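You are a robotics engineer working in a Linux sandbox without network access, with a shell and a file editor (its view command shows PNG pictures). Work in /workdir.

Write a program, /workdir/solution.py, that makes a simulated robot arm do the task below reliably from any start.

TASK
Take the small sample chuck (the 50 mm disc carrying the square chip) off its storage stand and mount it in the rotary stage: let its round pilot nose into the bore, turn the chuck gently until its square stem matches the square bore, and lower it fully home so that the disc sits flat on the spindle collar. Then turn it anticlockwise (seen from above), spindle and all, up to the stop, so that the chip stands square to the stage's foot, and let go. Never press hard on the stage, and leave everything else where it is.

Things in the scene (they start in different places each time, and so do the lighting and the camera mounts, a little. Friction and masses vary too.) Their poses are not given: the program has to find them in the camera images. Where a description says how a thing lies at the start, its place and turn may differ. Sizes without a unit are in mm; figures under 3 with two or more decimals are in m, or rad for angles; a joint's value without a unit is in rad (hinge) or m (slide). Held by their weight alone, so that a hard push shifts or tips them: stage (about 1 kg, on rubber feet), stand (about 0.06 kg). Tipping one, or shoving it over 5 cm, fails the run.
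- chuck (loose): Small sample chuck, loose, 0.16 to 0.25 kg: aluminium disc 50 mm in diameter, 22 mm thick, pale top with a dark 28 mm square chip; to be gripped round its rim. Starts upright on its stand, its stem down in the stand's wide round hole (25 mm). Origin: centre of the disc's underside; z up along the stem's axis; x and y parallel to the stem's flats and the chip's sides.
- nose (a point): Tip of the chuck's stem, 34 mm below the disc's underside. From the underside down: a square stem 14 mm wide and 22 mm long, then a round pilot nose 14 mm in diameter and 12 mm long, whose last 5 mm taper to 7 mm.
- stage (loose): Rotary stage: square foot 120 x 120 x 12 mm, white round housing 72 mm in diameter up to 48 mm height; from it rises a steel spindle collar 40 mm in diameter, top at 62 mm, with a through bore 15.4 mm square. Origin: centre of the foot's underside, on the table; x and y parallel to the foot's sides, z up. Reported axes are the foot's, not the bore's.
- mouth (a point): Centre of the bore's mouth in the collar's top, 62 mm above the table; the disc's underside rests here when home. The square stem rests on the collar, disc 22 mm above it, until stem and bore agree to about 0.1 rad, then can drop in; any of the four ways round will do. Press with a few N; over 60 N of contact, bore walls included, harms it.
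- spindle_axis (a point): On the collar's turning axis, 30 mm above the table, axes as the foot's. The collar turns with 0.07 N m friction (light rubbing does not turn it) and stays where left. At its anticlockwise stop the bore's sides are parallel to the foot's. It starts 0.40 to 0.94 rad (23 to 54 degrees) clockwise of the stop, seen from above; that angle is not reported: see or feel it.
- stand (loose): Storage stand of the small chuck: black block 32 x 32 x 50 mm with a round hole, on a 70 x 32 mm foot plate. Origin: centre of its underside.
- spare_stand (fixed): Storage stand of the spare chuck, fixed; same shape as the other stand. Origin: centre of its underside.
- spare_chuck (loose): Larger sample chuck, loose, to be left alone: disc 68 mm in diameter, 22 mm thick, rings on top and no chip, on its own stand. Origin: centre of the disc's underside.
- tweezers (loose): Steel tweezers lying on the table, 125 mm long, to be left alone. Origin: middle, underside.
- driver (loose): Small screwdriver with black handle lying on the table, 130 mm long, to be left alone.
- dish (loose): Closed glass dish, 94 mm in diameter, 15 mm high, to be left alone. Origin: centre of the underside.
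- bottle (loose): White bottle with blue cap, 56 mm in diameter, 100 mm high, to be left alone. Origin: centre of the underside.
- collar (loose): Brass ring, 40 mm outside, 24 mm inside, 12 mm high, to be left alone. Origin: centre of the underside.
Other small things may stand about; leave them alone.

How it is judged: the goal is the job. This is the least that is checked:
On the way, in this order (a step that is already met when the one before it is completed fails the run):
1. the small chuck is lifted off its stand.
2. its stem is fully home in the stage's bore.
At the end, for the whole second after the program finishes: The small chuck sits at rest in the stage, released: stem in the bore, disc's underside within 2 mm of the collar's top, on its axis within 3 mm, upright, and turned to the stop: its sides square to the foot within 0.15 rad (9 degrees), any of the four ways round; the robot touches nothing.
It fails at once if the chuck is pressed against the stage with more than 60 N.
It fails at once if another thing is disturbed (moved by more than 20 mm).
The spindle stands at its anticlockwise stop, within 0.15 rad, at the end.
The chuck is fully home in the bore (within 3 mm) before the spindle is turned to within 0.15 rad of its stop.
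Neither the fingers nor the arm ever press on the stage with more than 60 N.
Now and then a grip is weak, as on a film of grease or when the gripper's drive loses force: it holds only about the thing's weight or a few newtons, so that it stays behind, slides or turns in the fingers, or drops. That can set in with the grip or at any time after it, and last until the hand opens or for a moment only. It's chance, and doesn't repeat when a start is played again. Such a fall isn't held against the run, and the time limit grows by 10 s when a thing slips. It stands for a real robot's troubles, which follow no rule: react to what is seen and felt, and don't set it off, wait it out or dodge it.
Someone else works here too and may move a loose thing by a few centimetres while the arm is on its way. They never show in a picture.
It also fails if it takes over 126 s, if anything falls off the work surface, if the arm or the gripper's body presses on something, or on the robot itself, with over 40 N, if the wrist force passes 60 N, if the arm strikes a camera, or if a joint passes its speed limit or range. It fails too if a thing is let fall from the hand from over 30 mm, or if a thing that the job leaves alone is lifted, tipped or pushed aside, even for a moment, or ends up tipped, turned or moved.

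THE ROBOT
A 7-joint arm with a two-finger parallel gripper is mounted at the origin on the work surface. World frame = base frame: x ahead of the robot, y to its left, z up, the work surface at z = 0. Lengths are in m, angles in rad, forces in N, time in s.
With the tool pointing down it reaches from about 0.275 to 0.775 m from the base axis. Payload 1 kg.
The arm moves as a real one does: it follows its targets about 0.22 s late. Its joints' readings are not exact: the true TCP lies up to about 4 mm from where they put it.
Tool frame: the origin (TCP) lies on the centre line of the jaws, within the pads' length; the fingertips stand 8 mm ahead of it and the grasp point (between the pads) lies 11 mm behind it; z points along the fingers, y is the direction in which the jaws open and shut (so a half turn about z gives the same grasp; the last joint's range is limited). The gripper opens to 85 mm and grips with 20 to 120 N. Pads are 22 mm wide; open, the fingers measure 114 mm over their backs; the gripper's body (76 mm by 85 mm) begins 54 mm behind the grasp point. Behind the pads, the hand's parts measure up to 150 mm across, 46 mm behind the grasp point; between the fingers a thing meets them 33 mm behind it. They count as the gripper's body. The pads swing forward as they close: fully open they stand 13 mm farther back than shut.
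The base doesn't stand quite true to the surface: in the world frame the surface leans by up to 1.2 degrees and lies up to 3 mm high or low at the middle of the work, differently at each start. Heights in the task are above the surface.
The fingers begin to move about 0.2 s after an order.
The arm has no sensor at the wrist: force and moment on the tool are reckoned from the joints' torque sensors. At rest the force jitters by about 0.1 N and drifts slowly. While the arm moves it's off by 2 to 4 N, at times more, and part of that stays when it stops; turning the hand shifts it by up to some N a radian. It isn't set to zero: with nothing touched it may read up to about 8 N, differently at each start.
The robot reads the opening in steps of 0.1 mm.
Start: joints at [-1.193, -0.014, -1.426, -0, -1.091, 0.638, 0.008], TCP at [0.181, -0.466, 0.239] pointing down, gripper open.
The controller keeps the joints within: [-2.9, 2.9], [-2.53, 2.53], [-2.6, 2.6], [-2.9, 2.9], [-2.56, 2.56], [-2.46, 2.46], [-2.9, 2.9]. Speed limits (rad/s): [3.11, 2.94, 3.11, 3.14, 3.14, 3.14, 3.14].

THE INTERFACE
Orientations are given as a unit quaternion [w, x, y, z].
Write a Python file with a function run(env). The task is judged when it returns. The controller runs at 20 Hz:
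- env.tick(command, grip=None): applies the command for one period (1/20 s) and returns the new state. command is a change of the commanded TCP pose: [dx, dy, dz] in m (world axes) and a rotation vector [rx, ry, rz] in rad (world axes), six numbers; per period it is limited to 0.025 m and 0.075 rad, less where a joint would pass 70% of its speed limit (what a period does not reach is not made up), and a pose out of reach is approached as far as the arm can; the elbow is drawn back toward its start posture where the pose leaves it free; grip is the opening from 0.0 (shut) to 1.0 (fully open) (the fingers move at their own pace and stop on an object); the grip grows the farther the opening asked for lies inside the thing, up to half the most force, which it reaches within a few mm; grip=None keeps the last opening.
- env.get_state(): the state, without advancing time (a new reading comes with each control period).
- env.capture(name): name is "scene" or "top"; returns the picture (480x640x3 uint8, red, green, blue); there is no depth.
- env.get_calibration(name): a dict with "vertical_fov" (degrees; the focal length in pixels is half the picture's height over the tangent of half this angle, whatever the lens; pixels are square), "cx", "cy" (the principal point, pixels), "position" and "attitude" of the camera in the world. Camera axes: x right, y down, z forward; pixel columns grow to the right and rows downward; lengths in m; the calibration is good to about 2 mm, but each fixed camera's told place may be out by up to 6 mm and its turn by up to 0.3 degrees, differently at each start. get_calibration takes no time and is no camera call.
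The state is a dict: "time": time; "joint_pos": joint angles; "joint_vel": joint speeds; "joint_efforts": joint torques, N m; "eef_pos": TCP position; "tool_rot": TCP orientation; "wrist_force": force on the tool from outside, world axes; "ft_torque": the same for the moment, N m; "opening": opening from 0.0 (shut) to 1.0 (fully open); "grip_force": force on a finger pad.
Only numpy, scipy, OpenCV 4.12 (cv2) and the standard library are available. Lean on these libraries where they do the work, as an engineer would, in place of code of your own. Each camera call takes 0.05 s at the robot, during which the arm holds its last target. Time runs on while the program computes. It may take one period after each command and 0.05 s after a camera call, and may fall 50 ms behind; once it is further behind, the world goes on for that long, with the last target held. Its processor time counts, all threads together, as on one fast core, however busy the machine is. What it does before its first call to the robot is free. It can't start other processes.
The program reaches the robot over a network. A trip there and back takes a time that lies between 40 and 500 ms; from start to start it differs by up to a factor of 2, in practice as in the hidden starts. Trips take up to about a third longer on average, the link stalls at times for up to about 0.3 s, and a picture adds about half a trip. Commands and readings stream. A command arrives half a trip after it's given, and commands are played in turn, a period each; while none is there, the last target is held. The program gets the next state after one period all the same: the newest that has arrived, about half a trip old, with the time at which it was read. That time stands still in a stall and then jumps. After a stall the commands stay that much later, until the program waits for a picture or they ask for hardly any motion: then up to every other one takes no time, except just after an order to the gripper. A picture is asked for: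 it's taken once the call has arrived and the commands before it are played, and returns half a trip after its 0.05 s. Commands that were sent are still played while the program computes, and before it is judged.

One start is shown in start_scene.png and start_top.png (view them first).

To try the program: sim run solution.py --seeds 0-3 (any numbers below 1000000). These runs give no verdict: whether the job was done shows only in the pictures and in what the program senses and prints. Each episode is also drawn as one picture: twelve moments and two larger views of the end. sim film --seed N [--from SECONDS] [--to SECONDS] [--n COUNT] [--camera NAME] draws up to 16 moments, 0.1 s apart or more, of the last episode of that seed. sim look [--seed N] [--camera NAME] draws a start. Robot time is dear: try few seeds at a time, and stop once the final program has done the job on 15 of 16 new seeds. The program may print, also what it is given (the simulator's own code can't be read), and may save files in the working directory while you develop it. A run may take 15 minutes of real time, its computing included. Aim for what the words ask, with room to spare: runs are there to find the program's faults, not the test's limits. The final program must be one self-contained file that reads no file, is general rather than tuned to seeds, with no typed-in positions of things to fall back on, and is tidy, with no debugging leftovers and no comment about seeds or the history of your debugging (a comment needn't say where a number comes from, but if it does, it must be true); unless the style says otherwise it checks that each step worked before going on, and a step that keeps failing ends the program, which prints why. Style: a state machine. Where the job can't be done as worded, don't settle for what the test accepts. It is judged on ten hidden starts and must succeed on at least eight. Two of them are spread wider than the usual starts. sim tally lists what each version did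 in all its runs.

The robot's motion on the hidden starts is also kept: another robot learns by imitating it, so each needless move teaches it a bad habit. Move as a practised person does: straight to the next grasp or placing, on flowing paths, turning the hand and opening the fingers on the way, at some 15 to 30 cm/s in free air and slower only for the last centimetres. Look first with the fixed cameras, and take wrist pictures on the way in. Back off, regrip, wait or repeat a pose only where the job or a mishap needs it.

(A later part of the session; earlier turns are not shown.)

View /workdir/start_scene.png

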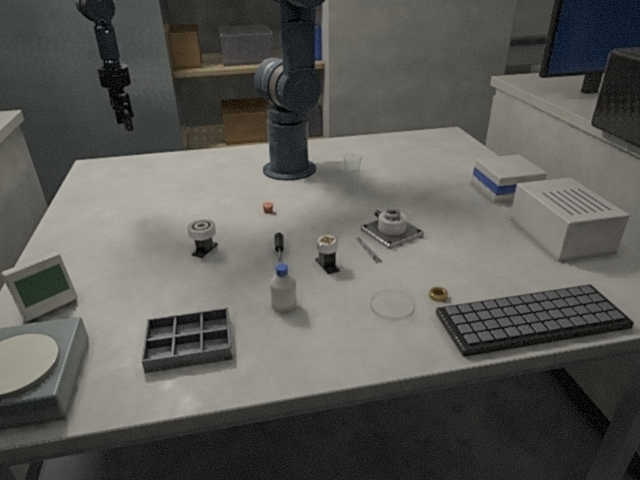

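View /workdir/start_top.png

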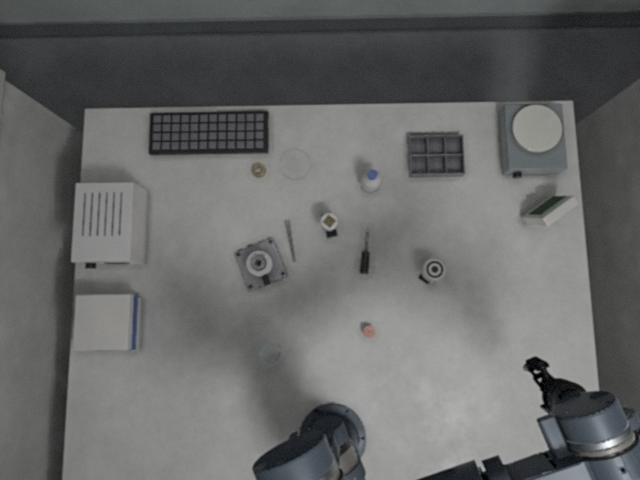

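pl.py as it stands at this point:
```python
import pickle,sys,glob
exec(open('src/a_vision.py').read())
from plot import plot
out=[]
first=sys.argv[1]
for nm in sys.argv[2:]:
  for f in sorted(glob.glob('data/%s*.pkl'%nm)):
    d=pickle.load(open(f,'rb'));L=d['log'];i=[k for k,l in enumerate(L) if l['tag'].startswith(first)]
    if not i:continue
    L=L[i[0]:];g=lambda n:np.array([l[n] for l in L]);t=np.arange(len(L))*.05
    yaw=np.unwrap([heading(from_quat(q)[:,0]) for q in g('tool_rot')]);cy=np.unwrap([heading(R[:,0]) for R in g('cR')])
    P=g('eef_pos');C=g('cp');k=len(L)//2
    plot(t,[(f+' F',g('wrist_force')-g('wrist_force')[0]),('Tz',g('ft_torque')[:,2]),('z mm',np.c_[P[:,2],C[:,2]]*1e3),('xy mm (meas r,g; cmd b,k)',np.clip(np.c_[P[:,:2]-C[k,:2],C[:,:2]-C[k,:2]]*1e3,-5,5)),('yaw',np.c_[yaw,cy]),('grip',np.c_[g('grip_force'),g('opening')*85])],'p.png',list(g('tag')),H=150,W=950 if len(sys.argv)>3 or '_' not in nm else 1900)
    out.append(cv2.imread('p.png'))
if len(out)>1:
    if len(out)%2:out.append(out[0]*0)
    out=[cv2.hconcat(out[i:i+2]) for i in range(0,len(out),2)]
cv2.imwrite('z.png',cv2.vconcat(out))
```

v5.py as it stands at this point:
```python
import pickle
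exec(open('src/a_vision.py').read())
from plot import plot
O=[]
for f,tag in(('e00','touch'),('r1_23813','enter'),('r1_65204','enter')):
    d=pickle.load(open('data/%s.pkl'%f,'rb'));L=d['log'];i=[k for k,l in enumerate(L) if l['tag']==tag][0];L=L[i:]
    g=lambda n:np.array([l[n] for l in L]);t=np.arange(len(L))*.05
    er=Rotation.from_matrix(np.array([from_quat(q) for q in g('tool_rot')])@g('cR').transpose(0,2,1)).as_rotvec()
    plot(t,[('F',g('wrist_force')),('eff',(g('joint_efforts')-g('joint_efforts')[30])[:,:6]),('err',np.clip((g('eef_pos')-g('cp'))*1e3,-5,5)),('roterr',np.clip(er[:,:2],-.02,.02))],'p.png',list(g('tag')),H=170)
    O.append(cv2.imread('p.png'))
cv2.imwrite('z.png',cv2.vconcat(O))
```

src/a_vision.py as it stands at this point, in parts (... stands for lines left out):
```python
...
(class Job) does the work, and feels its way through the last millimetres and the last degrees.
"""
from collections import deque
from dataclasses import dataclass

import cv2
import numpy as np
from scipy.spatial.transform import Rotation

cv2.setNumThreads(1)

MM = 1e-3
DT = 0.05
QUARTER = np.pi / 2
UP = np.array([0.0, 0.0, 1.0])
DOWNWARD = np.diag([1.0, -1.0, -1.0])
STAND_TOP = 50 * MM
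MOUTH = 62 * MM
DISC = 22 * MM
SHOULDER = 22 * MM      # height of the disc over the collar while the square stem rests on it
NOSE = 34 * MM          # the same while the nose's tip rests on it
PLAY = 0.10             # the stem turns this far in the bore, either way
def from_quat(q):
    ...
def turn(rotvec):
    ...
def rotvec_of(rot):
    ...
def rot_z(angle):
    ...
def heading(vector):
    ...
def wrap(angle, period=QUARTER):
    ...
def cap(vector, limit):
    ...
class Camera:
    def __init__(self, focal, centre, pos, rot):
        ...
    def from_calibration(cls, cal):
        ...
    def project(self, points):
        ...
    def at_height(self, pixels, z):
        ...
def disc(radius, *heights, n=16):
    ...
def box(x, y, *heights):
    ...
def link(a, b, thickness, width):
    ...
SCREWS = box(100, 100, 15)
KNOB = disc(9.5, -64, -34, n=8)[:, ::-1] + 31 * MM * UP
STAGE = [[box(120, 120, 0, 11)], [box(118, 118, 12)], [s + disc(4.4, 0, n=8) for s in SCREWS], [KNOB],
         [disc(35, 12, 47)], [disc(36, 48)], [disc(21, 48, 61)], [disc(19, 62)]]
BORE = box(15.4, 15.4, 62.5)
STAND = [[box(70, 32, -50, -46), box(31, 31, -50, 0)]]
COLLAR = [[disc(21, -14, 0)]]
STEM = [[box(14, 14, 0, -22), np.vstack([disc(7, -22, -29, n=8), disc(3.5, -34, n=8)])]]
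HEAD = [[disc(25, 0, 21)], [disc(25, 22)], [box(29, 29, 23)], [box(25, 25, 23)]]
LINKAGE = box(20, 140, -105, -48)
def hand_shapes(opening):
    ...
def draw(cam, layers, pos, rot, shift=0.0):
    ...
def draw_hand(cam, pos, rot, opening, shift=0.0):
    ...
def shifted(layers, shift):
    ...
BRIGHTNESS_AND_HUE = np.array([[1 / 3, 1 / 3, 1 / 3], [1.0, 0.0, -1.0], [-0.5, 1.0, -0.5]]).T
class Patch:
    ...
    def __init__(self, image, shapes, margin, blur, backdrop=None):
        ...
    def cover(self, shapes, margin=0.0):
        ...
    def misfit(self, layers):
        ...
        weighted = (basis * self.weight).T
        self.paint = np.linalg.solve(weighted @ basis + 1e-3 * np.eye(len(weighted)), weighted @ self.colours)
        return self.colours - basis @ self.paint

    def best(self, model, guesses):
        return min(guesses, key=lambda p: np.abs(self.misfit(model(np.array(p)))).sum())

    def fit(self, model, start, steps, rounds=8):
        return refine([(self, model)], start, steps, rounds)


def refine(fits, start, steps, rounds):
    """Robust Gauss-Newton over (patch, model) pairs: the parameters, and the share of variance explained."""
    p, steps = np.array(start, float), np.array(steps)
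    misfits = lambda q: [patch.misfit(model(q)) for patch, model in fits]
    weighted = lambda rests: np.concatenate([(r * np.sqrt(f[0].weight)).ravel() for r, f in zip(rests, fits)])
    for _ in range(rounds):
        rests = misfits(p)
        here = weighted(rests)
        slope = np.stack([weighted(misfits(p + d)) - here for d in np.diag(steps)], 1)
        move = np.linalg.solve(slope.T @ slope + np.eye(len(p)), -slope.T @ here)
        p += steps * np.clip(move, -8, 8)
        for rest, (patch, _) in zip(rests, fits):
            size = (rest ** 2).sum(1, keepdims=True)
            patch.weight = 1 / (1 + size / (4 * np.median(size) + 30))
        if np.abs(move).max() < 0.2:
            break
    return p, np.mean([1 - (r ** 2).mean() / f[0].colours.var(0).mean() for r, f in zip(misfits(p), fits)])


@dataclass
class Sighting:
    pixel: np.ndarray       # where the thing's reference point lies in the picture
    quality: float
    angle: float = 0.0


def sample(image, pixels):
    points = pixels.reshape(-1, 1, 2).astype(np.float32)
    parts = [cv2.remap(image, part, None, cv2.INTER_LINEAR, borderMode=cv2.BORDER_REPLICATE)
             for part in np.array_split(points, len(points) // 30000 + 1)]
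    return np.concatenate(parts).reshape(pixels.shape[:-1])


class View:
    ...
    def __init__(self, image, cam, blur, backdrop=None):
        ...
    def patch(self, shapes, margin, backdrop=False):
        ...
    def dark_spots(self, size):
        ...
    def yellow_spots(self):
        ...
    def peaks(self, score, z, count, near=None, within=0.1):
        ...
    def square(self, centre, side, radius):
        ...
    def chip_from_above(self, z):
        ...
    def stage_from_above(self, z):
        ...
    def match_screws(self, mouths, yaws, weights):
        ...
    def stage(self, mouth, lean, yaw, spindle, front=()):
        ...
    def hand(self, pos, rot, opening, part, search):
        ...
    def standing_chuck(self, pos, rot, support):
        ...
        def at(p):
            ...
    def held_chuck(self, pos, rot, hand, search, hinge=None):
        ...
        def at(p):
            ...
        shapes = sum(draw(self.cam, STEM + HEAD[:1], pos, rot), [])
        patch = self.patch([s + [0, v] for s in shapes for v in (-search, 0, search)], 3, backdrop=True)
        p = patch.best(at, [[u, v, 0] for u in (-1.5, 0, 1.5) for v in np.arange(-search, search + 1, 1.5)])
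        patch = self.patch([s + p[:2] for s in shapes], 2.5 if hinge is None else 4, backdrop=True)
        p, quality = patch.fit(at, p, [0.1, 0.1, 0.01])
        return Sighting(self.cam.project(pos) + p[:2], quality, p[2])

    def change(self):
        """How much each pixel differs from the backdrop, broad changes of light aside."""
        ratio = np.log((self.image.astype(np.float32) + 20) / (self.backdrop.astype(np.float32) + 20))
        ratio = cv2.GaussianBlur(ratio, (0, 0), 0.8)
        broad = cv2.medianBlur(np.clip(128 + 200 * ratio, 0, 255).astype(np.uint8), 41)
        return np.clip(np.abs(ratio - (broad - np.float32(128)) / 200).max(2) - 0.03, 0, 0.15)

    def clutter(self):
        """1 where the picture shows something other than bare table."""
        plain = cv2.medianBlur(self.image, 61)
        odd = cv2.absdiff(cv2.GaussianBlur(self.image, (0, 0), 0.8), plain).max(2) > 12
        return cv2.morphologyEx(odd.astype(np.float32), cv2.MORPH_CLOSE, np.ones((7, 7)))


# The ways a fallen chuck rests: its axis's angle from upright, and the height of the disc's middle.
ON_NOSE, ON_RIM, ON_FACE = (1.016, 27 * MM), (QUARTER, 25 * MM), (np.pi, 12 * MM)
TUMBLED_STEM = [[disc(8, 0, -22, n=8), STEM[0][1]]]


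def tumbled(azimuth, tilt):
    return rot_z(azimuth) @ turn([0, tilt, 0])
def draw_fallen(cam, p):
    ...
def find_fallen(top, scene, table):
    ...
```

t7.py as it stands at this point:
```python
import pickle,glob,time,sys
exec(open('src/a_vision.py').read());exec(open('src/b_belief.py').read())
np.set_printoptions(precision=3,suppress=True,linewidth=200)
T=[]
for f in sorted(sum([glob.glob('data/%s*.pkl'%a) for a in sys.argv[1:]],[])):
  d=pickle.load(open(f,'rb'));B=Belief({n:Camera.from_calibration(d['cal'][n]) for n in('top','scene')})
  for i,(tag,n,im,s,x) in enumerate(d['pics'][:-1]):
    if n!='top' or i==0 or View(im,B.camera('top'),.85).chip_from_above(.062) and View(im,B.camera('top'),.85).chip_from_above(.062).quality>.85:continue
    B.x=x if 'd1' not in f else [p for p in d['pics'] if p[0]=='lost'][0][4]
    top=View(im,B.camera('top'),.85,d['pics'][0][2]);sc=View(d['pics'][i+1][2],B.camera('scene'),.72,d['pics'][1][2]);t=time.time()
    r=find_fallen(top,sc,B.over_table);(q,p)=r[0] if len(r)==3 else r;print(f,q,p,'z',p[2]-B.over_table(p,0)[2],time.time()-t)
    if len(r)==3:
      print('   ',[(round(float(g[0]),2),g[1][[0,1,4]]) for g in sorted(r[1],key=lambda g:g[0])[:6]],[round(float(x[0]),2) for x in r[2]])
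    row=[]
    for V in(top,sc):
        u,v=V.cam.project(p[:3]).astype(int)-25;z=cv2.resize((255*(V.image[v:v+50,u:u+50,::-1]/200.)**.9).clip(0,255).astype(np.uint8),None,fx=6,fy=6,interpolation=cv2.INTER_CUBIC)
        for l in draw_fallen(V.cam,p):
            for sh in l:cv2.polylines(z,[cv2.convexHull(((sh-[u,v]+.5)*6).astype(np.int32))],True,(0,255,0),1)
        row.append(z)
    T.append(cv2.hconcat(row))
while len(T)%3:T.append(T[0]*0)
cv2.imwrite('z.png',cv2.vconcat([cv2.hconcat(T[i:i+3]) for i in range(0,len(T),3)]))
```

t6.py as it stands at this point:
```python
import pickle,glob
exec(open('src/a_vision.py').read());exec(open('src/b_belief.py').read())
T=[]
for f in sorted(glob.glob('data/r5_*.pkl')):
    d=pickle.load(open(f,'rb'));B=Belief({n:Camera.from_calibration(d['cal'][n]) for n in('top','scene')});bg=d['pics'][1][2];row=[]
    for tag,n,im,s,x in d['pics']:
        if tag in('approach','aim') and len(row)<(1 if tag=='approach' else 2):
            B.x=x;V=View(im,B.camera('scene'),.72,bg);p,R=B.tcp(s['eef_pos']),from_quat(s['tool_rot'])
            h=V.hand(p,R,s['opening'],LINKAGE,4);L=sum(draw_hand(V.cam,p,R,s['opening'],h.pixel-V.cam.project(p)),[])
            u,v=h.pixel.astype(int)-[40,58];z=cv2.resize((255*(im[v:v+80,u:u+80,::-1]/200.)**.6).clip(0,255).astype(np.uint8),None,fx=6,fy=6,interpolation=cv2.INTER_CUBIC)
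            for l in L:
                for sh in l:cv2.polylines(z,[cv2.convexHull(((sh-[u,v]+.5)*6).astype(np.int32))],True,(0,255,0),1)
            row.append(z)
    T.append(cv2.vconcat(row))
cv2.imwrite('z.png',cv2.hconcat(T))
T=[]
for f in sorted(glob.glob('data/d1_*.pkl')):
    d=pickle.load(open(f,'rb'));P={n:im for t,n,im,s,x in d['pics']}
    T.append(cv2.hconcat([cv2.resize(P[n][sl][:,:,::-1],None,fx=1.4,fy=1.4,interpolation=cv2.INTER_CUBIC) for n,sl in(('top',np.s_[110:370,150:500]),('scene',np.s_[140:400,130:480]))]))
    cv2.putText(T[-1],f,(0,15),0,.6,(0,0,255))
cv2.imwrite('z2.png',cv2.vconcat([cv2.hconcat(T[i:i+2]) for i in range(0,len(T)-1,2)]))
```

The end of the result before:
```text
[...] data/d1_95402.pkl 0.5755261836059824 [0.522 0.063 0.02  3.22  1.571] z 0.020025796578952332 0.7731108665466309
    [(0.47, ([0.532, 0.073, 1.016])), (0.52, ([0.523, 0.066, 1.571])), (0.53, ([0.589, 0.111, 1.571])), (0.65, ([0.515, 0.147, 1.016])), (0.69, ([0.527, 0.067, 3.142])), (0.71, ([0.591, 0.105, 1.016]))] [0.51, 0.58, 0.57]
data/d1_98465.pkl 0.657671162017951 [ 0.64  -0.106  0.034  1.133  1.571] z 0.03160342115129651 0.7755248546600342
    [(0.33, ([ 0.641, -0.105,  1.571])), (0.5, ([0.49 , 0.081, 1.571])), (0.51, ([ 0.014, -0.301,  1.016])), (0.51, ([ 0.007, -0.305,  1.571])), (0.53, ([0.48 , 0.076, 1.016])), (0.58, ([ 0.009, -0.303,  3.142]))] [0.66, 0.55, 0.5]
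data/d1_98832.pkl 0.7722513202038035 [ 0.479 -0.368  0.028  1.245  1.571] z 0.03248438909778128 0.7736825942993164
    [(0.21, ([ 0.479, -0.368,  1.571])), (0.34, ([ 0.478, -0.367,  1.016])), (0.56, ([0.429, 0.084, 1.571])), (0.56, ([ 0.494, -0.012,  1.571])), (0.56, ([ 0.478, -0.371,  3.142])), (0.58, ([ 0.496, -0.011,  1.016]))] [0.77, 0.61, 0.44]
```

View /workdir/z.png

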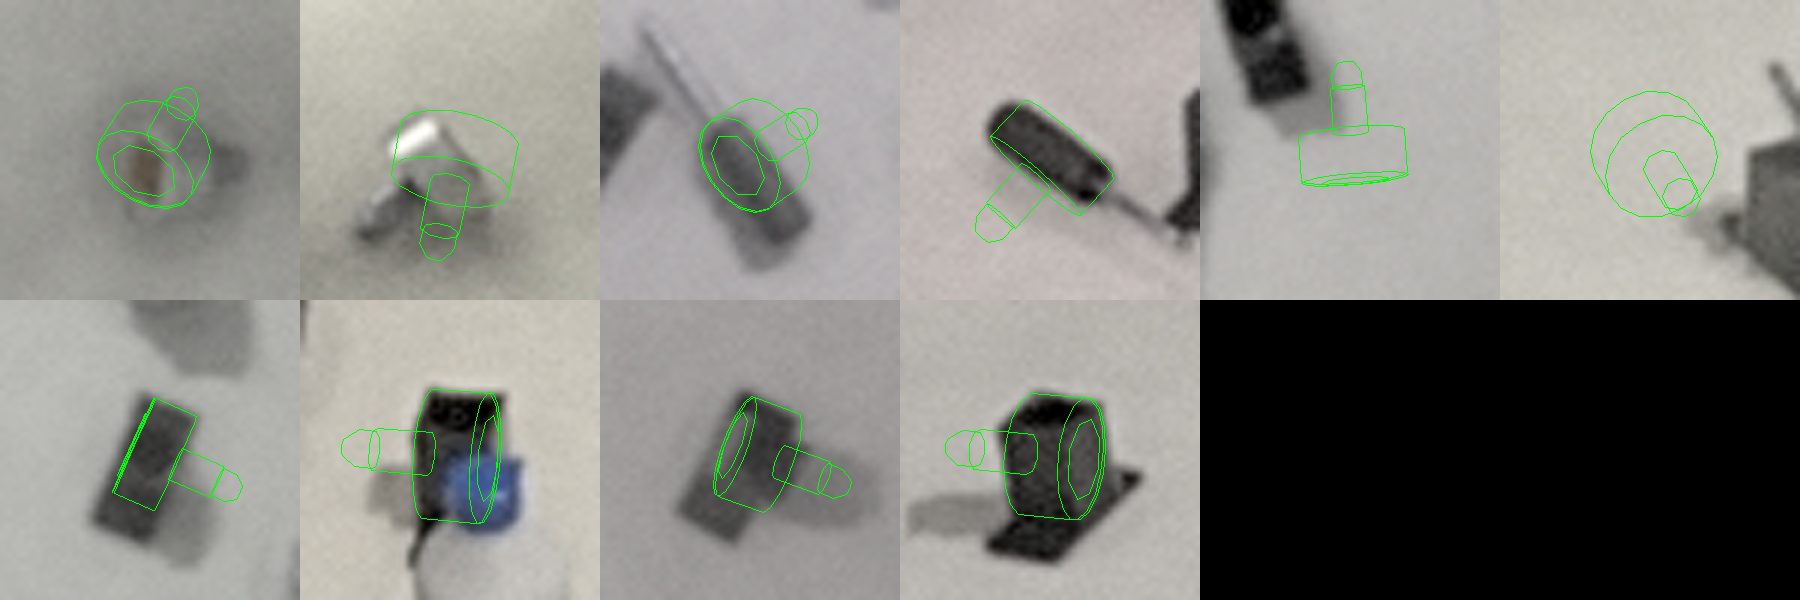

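```bash
cd /workdir; cat > t8.py <<'E'
import pickle,glob
exec(open('src/a_vision.py').read())
pos={'08975':((238,186),(742,148)),'24856':((1355,160),(1582,185)),'95402':((1153,563),(1822,503)),'98465':((198,948),(777,852)),'98832':((1232,940),(1727,868))}
C=[]
for k,(a,b) in pos.items():
    d=pickle.load(open('data/d1_%s.pkl'%k,'rb'));P={n:im for t,n,im,s,x in d['pics']};col=[]
    for n,(u,v),o,bg in(('top',a,(150,110),d['pics'][0][2]),('scene',b,(130,140),d['pics'][1][2])):
        u=int(u%490/1.4+o[0]);v=int(v%364/1.4+o[1]);w=np.s_[v-24:v+24,u-24:u+24]
        col.append(cv2.resize((P[n][w][:,:,::-1]*1.4).clip(0,255).astype(np.uint8),None,fx=8,fy=8,interpolation=cv2.INTER_CUBIC))
        col.append(cv2.resize((128+3*(P[n][w].astype(float)-bg[w])[:,:,::-1]).clip(0,255).astype(np.uint8),None,fx=8,fy=8,interpolation=cv2.INTER_CUBIC))
    C.append(cv2.vconcat(col))
cv2.imwrite('z.png',cv2.hconcat(C))
E
python3 t8.py
```

View /workdir/z.png

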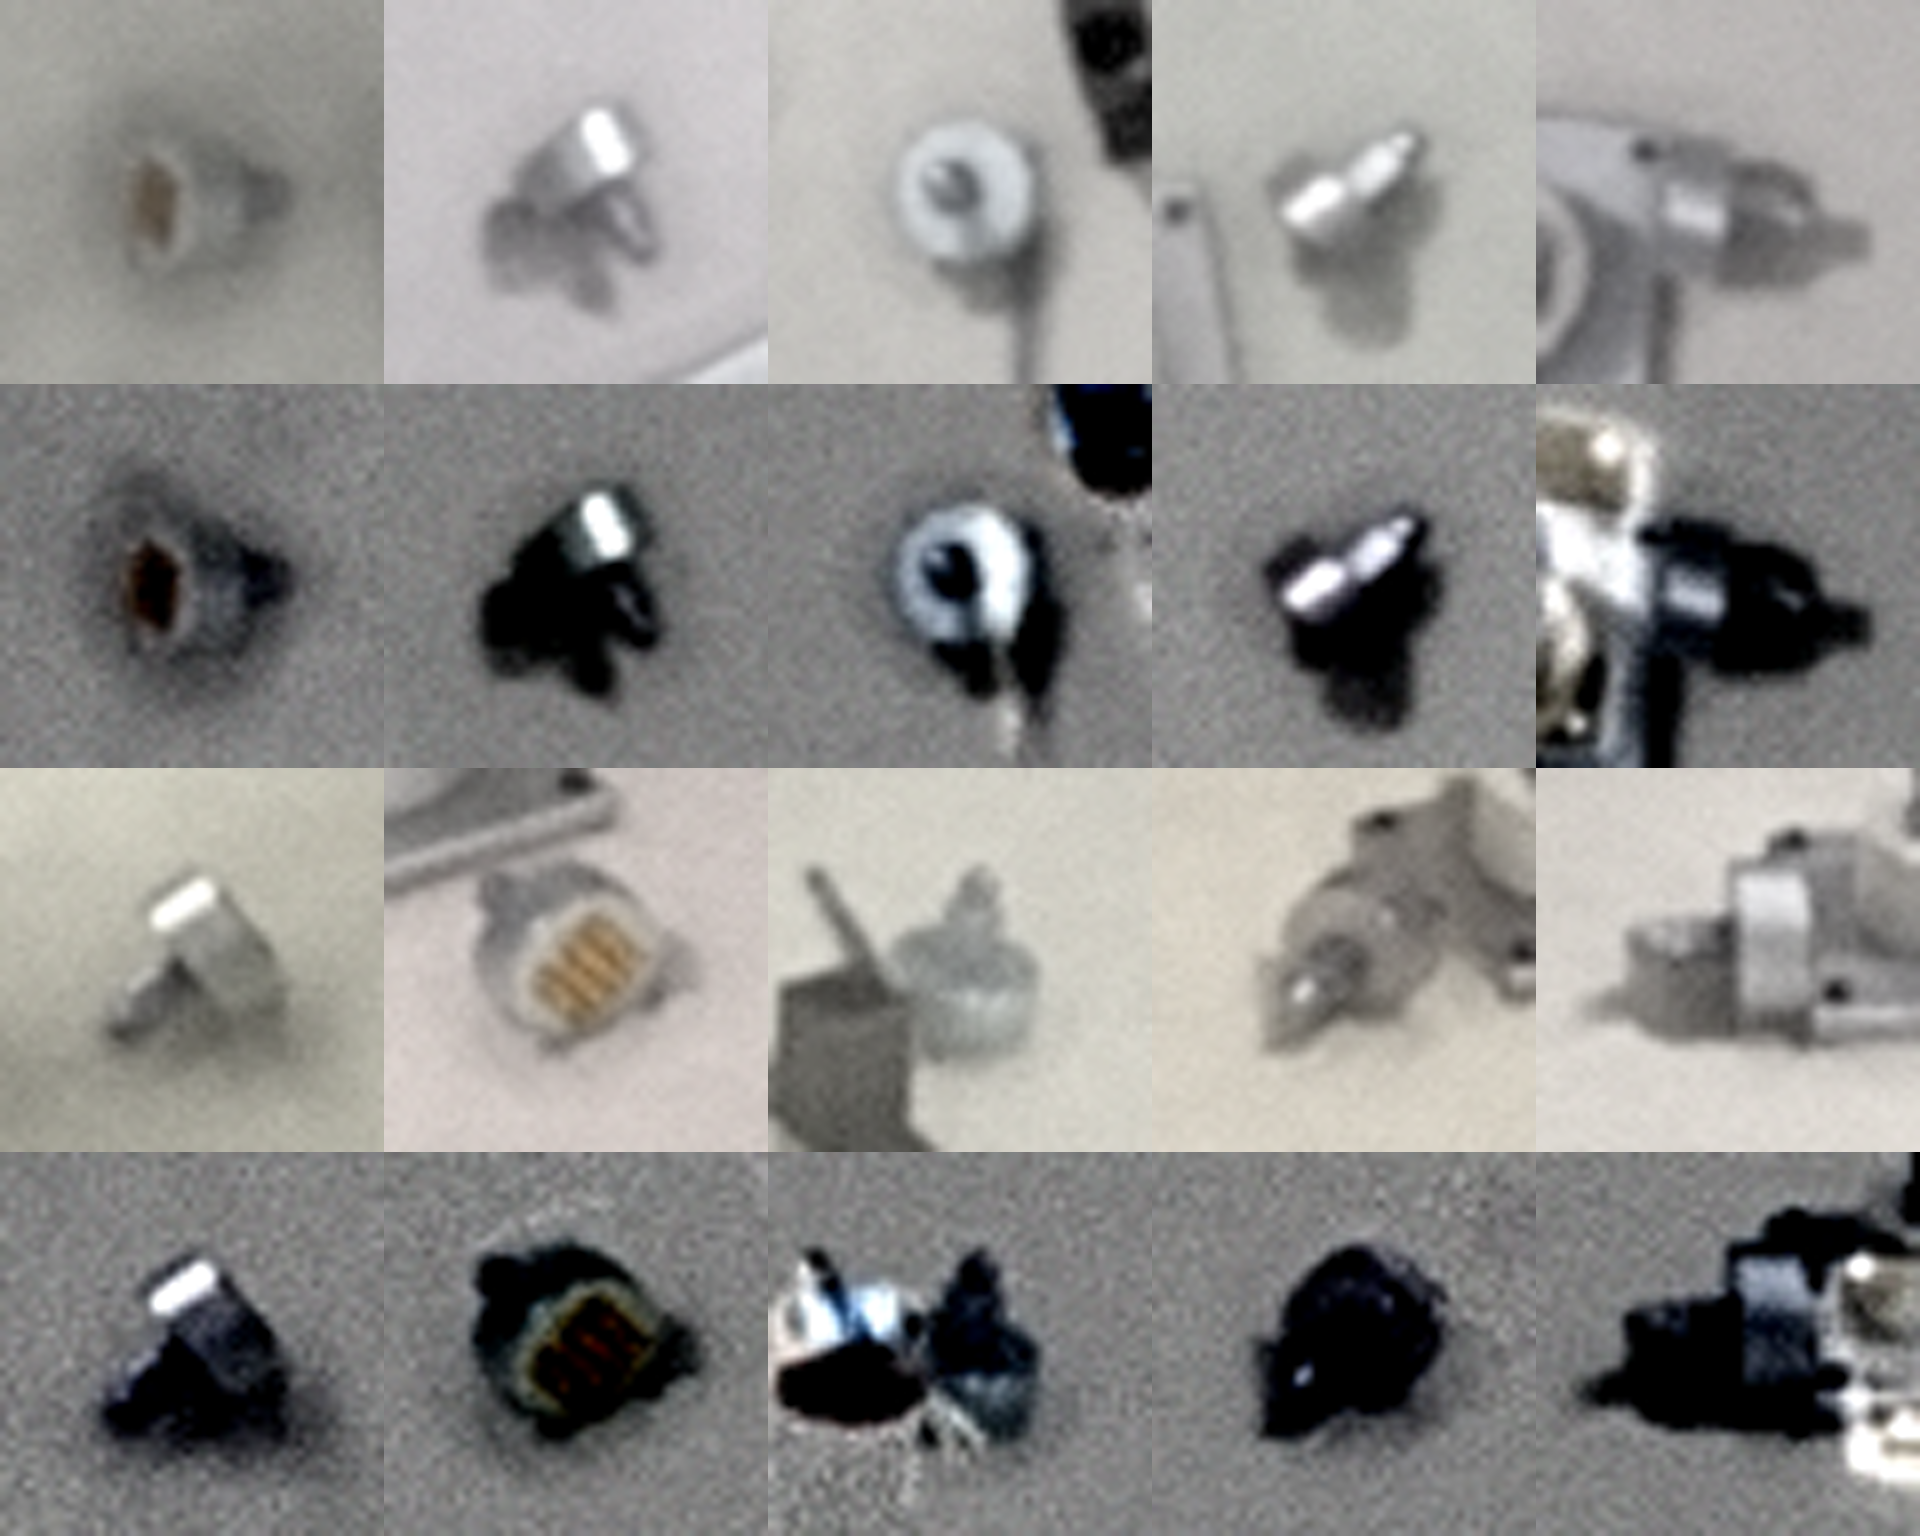

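```bash
cd /workdir; python3 - <<'E'
s=open('src/a_vision.py').read()
def cut(a,b,new):
    global s
    i=s.index(a);j=s.index(b,i) if b else len(s);s=s[:i]+new+s[j:]
cut("    def fit(self, model","@dataclass",'''    def fit(self, model, start, steps, rounds=8):
        """Robust Gauss-Newton: the model's parameters, and the share of the variance they explain."""
        p, steps = np.array(start, float), np.array(steps)
        for _ in range(rounds):
            rest, root = self.misfit(model(p)), np.sqrt(self.weight)
            slope = np.stack([((self.misfit(model(p + d)) - rest) * root).ravel() for d in np.diag(steps)], 1)
            move = np.linalg.solve(slope.T @ slope + np.eye(len(p)), -slope.T @ (rest * root).ravel())
            p += steps * np.clip(move, -8, 8)
            size = (rest ** 2).sum(1, keepdims=True)
            self.weight = 1 / (1 + size / (4 * np.median(size) + 30))
            if np.abs(move).max() < 0.2:
                break
        return p, 1 - (self.misfit(model(p)) ** 2).mean() / self.colours.var(0).mean()


''')
s=s.replace("from scipy.spatial","from scipy.optimize import minimize\nfrom scipy.spatial")
s=s.replace("return np.concatenate(parts).reshape(pixels.shape[:-1])","return np.concatenate(parts).reshape(pixels.shape[:-1] + image.shape[2:])")
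cut("    def change(self)","    def clutter",'''    def new_edges(self):
        """Edges that the backdrop lacks, as vectors of twice their angle and of length up to 1."""
        def gradient(image):
            smooth = cv2.GaussianBlur(image, (0, 0), 0.7)
            return cv2.Sobel(smooth, -1, 1, 0, scale=1 / 8) + 1j * cv2.Sobel(smooth, -1, 0, 1, scale=1 / 8)
        now, change = gradient(self.grey), gradient(self.grey - self.backdrop.mean(2, dtype=np.float32))
        strength = np.minimum(np.abs(now), np.abs(change)) ** 2
        edges = now ** 2 / (np.abs(now) ** 2 + 1e-6) * strength / (strength + 6)
        return cv2.merge([edges.real.astype(np.float32), edges.imag.astype(np.float32)])

''')
cut("# The ways a fallen",None,'''# ---------------------------------------------------------------- a chuck that has fallen
# It shows glints and shadows rather than flat colours, so it is found by its edges. Its pose is the
# middle of its disc, and the azimuth and the tilt from upright of its axis.

ON_NOSE, ON_RIM, ON_FACE = (1.016, 27 * MM), (QUARTER, 25 * MM), (np.pi, 12 * MM)  # tilt, height of the middle
ROUND_STEM = [np.vstack([disc(8, 0, -22, n=8), STEM[0][1]])]


def tumbled(azimuth, tilt):
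    return rot_z(azimuth) @ turn([0, tilt, 0])


def fallen_outline(cam, middle, azimuth, tilt):
    """Points on the visible edges, and there the edges' normals as vectors of twice their angle."""
    rot = tumbled(azimuth, tilt)
    chip_side = (cam.pos - middle) @ rot[:, 2] > 0
    layers = [ROUND_STEM] + HEAD[:2] if chip_side else [HEAD[0], [disc(25, 0)], ROUND_STEM]
    points, normals = np.zeros((0, 2)), np.zeros(0, complex)
    for shape, in draw(cam, layers, middle - rot[:, 2] * DISC / 2, rot):
        hull = cv2.convexHull(shape.astype(np.float32))[:, 0].astype(float)
        edge = np.roll(hull, -1, 0) - hull
        ends = np.cumsum(np.hypot(*edge.T))
        along = np.arange(0.5, ends[-1], 1.0)
        i = np.searchsorted(ends, along)
        normal = (edge[:, 1] - 1j * edge[:, 0]) / (np.hypot(*edge.T) + 1e-9)
        shown = (((points[:, None] - hull) @ [1, 1j]) * normal.conj()).real.max(1, initial=-1) > 0.3
        points = np.vstack([points[shown], hull[i] + edge[i] * (1 - (ends[i] - along) / np.hypot(*edge[i].T))[:, None]])
        normals = np.concatenate([normals[shown], normal[i] ** 2])
    return points, np.stack([normals.real, normals.imag], 1)


def find_fallen(views, table):
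    """How well the best pose matches the new edges in the top and scene views, and that pose."""
    edges = [view.new_edges() for view in views]
    busy = [cv2.GaussianBlur(np.linalg.norm(e, axis=2), (0, 0), 6) for e in edges]
    spots = views[0].peaks(busy[0], 25 * MM, 30)
    rank = np.prod([sample(b, view.cam.project(spots)) for b, view in zip(busy, views)], 0)
    grid = np.mgrid[-36:37:2, -36:37:2, -1:10:5].reshape(3, -1).T * MM

    def match(p, tilt):
        outlines = [fallen_outline(view.cam, p[:3], p[3], tilt) for view in views]
        return np.mean([(sample(e, points) * normals).sum() / (len(points) + 30)
                        for e, (points, normals) in zip(edges, outlines)])

    def sweep(middle, azimuth, tilt):
        """The best place on the grid round `middle` for one attitude."""
        score = 0
        for view, e in zip(views, edges):
            points, normals = fallen_outline(view.cam, middle, azimuth, tilt)
            centre = np.round(view.cam.project(middle))
            template = np.zeros((49, 49, 2), np.float32)
            u, v = np.clip(np.round(points - centre).astype(int) + 24, 0, 48).T
            np.add.at(template, (v, u), normals / (len(points) + 30))
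            window = sample(e, centre + np.mgrid[-46:47, -46:47].T)
            moved = view.cam.project(middle + grid) - view.cam.project(middle)
            score = score + sample(cv2.matchTemplate(window, template, cv2.TM_CCORR), moved + 22)
        score = score - 5 * np.maximum(grid[:, 2], 0)
        return score.max(), np.append(middle + grid[score.argmax()], azimuth), tilt

    def pale(p):
        top = views[0]
        inner, outer = (np.median(sample(top.grey, top.cam.project(p[:3] + disc(r, 0)))) for r in (8, 90))
        return inner > 0.65 * outer

    guesses = []
    for spot in spots[np.argsort(-rank)[:6]]:
        for (tilt, height), count in ((ON_NOSE, 20), (ON_RIM, 20), (ON_FACE, 1)):
            tries = [sweep(table(spot, height), a, tilt) for a in np.arange(count) * 2 * np.pi / count]
            guesses += sorted((t for t in tries if pale(t[1])), key=lambda t: -t[0])[:2]
    found = []
    for _, p, tilt in sorted(guesses, key=lambda g: -g[0])[:5]:
        simplex = p + np.vstack([np.zeros(4), np.diag([2 * MM] * 3 + [0.12])])
        best = minimize(lambda q: -match(q, tilt), p, method="Nelder-Mead", options={"initial_simplex": simplex, "maxfev": 60})
        found.append((-best.fun, best.x[:3], best.x[3], tilt))
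    return sorted(found, key=lambda f: -f[0])
''')
open('src/a_vision.py','w').write(s)
s=open('t7.py').read()
i=s.index("    r=find_fallen");j=s.index("    row=[]")
s=s[:i]+"""    r=find_fallen([top,sc],B.over_table);q,p,az,tl=r[0];print(f,'%.2f s'%(time.time()-t))
    for x in r[:4]:print('    %.3f'%x[0],x[1],'z %.1f az %.2f tilt %.2f'%((x[1][2]-B.over_table(x[1],0)[2])*1e3,x[2],x[3]))
"""+s[j:]
s=s.replace("""        for l in draw_fallen(V.cam,p):
            for sh in l:cv2.polylines(z,[cv2.convexHull(((sh-[u,v]+.5)*6).astype(np.int32))],True,(0,255,0),1)
""","""        for w in fallen_outline(V.cam,p,az,tl)[0]:cv2.circle(z,tuple(((w-[u,v]+.5)*6).astype(int).tolist()),1,(0,255,0),-1)
""")
open('t7.py','w').write(s)
E
OMP_NUM_THREADS=1 python3 t7.py d1
```

View /workdir/z.png

```text
data/d1_08975.pkl 1.08 s
    0.322 [0.553 0.01  0.028] z 27.8 az 1.69 tilt 1.02
    0.296 [0.545 0.007 0.026] z 26.0 az 1.89 tilt 1.02
    0.285 [0.461 0.296 0.017] z 22.4 az 5.66 tilt 1.02
    0.283 [0.46  0.295 0.018] z 22.7 az 5.06 tilt 1.02
data/d1_24856.pkl 1.04 s
    0.323 [ 0.603 -0.275  0.026] z 23.2 az 0.52 tilt 1.57
    0.261 [ 0.615 -0.272  0.032] z 28.8 az 5.77 tilt 1.02
    0.251 [ 0.602 -0.276  0.026] z 23.3 az 3.54 tilt 1.57
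    0.242 [ 0.612 -0.266  0.031] z 27.8 az 5.31 tilt 1.02
data/d1_95402.pkl 1.02 s
    0.447 [0.538 0.164 0.011] z 11.7 az 0.11 tilt 3.14
    0.268 [0.536 0.162 0.038] z 38.1 az 4.01 tilt 1.02
    0.252 [0.547 0.16  0.021] z 21.1 az 5.82 tilt 1.02
    0.217 [0.511 0.16  0.03 ] z 30.6 az 2.66 tilt 1.57
data/d1_98465.pkl 1.02 s
    0.298 [0.499 0.082 0.026] z 24.2 az 0.45 tilt 1.02
    0.291 [0.5   0.083 0.027] z 25.2 az 0.45 tilt 1.02
    0.249 [0.521 0.074 0.031] z 29.5 az -0.05 tilt 1.57
    0.209 [0.506 0.081 0.025] z 23.1 az 0.19 tilt 1.57
data/d1_98832.pkl 1.14 s
    0.335 [0.468 0.092 0.047] z 46.9 az -0.23 tilt 1.02
    0.262 [0.469 0.093 0.036] z 35.7 az 6.09 tilt 1.02
    0.260 [0.508 0.016 0.023] z 24.1 az 4.65 tilt 1.57
    0.250 [0.51  0.016 0.027] z 28.0 az 1.52 tilt 1.57
```

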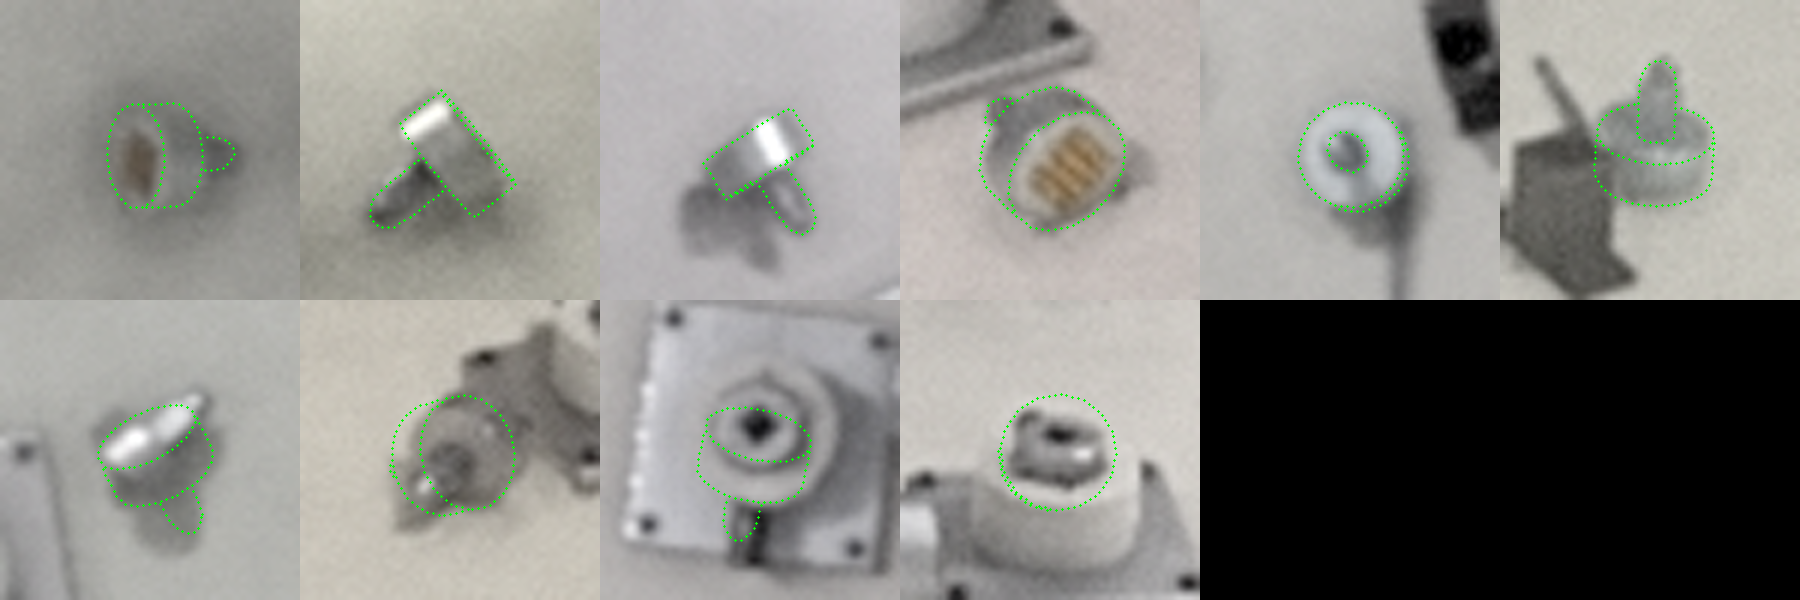

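```bash
cd /workdir; python3 - <<'E'
s=open('src/a_vision.py').read()
i=s.index("def find_fallen")
s=s[:i]+'''def find_fallen(views, table, taken):
    """The best match with what is new in the top and scene views, away from the `taken` (place, radius)."""
    edges = [view.new_edges() for view in views]
    yellows = [np.clip(view.yellow_spots() / 0.06, 0, 1) for view in views]
    busy = [cv2.GaussianBlur(np.linalg.norm(e, axis=2), (0, 0), 6) for e in edges]
    is_free = lambda p: np.all([np.hypot(*(p - place).T[:2]) > radius for place, radius in taken], 0)
    spots = views[0].peaks(busy[0], 25 * MM, 30)
    spots = spots[is_free(spots)]
    rank = np.prod([sample(b, view.cam.project(spots)) for b, view in zip(busy, views)], 0)
    grid = np.mgrid[-36:37:2, -36:37:2, 0:11:5].reshape(3, -1).T * MM

    def plausible(middles, azimuth, tilt):
        """Reward a yellow chip where one should show, and rule out taken places and dark things."""
        axis, score = tumbled(azimuth, tilt)[:, 2], 0
        for view, yellow in zip(views, yellows):
            shown = np.clip(3 * cap(view.cam.pos - middles[0], 0.1) @ axis / 0.1 - 0.5, 0, 1)
            score = score + 0.12 * shown * (sample(yellow, view.cam.project(middles + 12 * MM * axis)) - 0.7)
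        return score - 1.0 * ~is_free(middles)

    def match(p, tilt):
        outlines = [fallen_outline(view.cam, p[:3], p[3], tilt) for view in views]
        return plausible(p[None, :3], p[3], tilt)[0] + sum(
            (sample(e, points) * normals).sum() / (len(points) + 30) for e, (points, normals) in zip(edges, outlines))

    def sweep(middle, azimuth, tilt):
        """The best place on the grid round `middle` for one attitude."""
        score = plausible(middle + grid, azimuth, tilt) - 5 * grid[:, 2]
        for view, e in zip(views, edges):
            points, normals = fallen_outline(view.cam, middle, azimuth, tilt)
            centre = view.cam.project(middle)
            template = np.zeros((49, 49, 2), np.float32)
            u, v = np.clip(np.round(points - centre).astype(int) + 24, 0, 48).T
            np.add.at(template, (v, u), normals / (len(points) + 30))
            window = sample(e, centre + np.mgrid[-46:47, -46:47].T)
            score += sample(cv2.matchTemplate(window, template, cv2.TM_CCORR), view.cam.project(middle + grid) - centre + 22)
        return score.max(), np.append(middle + grid[score.argmax()], azimuth), tilt

    def pale(p):
        inner, outer = (np.median(sample(views[0].grey, views[0].cam.project(p[:3] + disc(r, 0)))) for r in (8, 90))
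        return inner > 0.65 * outer

    guesses, tried = [], []
    for spot in spots[np.argsort(-rank)]:
        if len(tried) == 5 or any(np.linalg.norm(spot - other) < 25 * MM for other in tried):
            continue
        tried.append(spot)
        for (tilt, height), count in ((ON_NOSE, 24), (ON_RIM, 24), (ON_FACE, 1)):
            tries = [sweep(table(spot, height), a, tilt) for a in np.arange(count) * 2 * np.pi / count]
            guesses += sorted((t for t in tries if pale(t[1])), key=lambda t: -t[0])[:3]
    found = []
    for _, p, tilt in sorted(guesses, key=lambda g: -g[0])[:6]:
        options = {"initial_simplex": p + np.vstack([np.zeros(4), np.diag([2 * MM] * 3 + [0.12])]), "maxfev": 60}
        best = minimize(lambda q: -match(q, tilt), p, method="Nelder-Mead", options=options)
        found.append((-best.fun, best.x[:3], best.x[3], tilt))
    return sorted(found, key=lambda f: -f[0])
'''
open('src/a_vision.py','w').write(s)
s=open('t7.py').read()
s=s.replace("r=find_fallen([top,sc],B.over_table)","m,_=top.stage_from_above(B.mouth()[2]);r=find_fallen([top,sc],B.over_table,[(m,.045),(np.r_[d['attrs']['stand'],0],.025)])")
open('t7.py','w').write(s)
E
OMP_NUM_THREADS=1 python3 t7.py d1
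```

View /workdir/z.png

```text
data/d1_08975.pkl 1.24 s
    0.625 [0.554 0.01  0.029] z 28.2 az 1.69 tilt 1.02
    0.619 [0.553 0.01  0.027] z 26.9 az 1.68 tilt 1.02
    0.556 [0.545 0.007 0.027] z 26.5 az 1.89 tilt 1.02
    0.461 [0.57  0.006 0.018] z 17.1 az 5.82 tilt 1.57
data/d1_24856.pkl 1.22 s
    0.683 [ 0.603 -0.275  0.026] z 22.9 az 0.51 tilt 1.57
    0.657 [ 0.63  -0.27   0.043] z 39.7 az 0.36 tilt 1.57
    0.533 [ 0.599 -0.274  0.021] z 18.5 az 0.07 tilt 1.57
    0.526 [ 0.614 -0.272  0.031] z 28.1 az 5.77 tilt 1.02
data/d1_95402.pkl 1.21 s
    0.893 [0.538 0.164 0.011] z 11.7 az 0.11 tilt 3.14
    0.453 [0.536 0.162 0.039] z 38.8 az 4.00 tilt 1.02
    0.434 [0.511 0.16  0.03 ] z 29.9 az 2.67 tilt 1.57
    0.431 [0.503 0.162 0.026] z 26.8 az 3.23 tilt 1.57
data/d1_98465.pkl 1.18 s
    0.527 [0.499 0.09  0.029] z 27.3 az 2.40 tilt 1.57
    0.519 [0.498 0.09  0.028] z 26.7 az 2.40 tilt 1.57
    0.438 [0.499 0.083 0.026] z 23.9 az 0.44 tilt 1.02
    0.424 [0.503 0.086 0.029] z 27.4 az 0.37 tilt 1.02
data/d1_98832.pkl 1.18 s
    0.517 [0.507 0.016 0.024] z 24.8 az 4.65 tilt 1.57
    0.510 [0.487 0.027 0.021] z 21.9 az 4.29 tilt 1.57
    0.507 [0.51  0.015 0.029] z 29.5 az 1.54 tilt 1.57
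    0.391 [0.505 0.004 0.034] z 34.4 az 2.64 tilt 1.02
```

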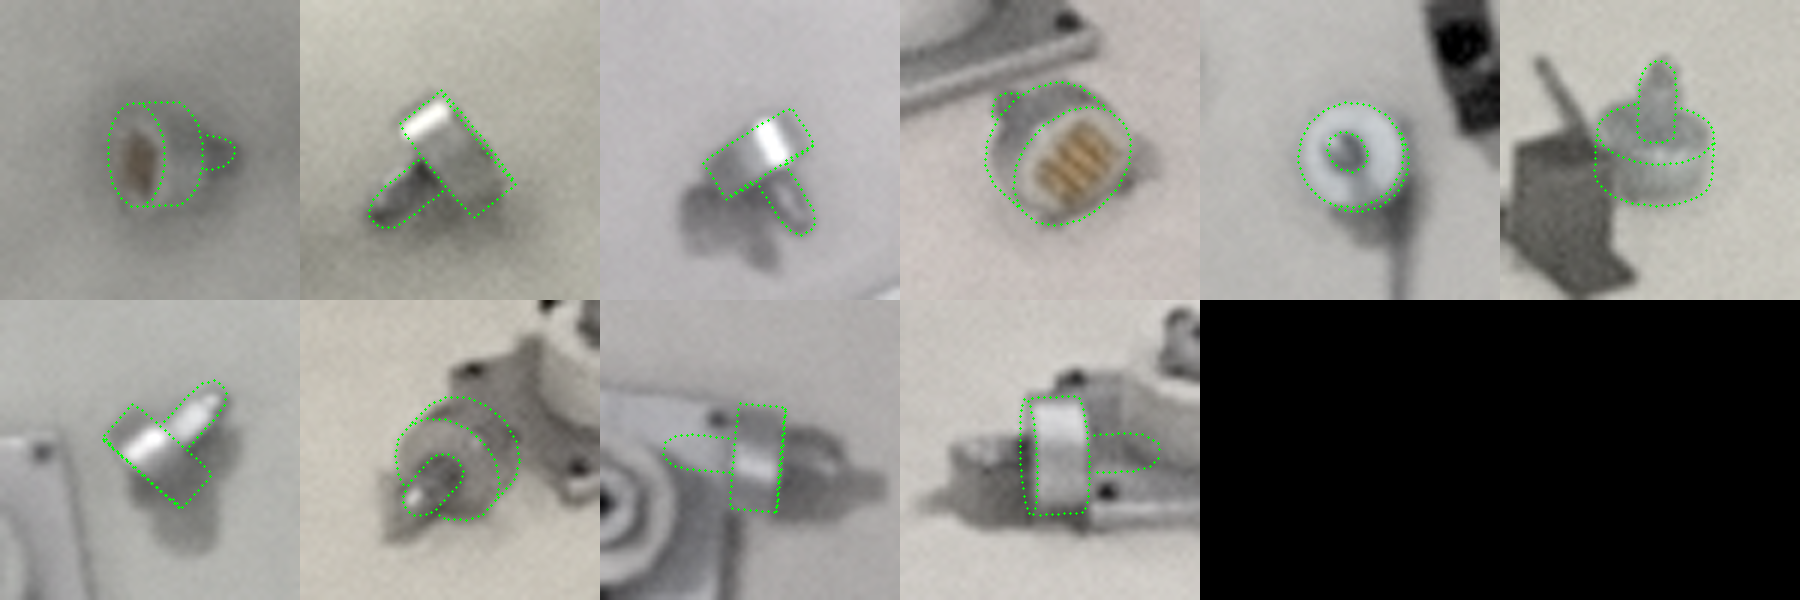

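```bash
cd /workdir; cat > t9.py <<'E'
import pickle,glob
exec(open('src/a_vision.py').read());exec(open('src/b_belief.py').read())
pos=[];neg=[]
for f in sorted(glob.glob('data/[dr][1-9]_*.pkl')):
    d=pickle.load(open(f,'rb'));ct,cs=[Camera.from_calibration(d['cal'][n]) for n in('top','scene')]
    c=View(d['pics'][0][2],ct,.85).chip_from_above(.073);p=ct.at_height(c.pixel,.073)
    for tag,n,im,s,x in d['pics'][1:]:
        if n!='scene':continue
        V=View(im,cs,.7);Y=V.yellow_spots();k=V.peaks(Y,.073,1,p,.03);y=float(sample(Y,cs.project(k))[0]) if len(k) else 0
        if tag=='survey' or (tag=='approach' and len(pos) and s['time']<7):pos.append(round(y,3))
        elif tag in('aim','verify'):neg.append(round(y,3))
print(sorted(pos));print(sorted(neg))
E
python3 t9.py; python3 pl.py enter d1_77265
```

View /workdir/z.png

```text
[0, 0, 0.048, 0.048, 0.049, 0.05, 0.062, 0.063, 0.064, 0.064, 0.065, 0.067, 0.069, 0.07, 0.071, 0.073, 0.076, 0.077, 0.078, 0.078, 0.08, 0.083, 0.089, 0.091, 0.093, 0.093, 0.1, 0.102, 0.102, 0.103, 0.104, 0.107, 0.118, 0.12]
[0, 0, 0.0, 0.0, 0.001, 0.001, 0.002, 0.002, 0.002, 0.003, 0.004, 0.005, 0.005, 0.006, 0.007, 0.007]
```

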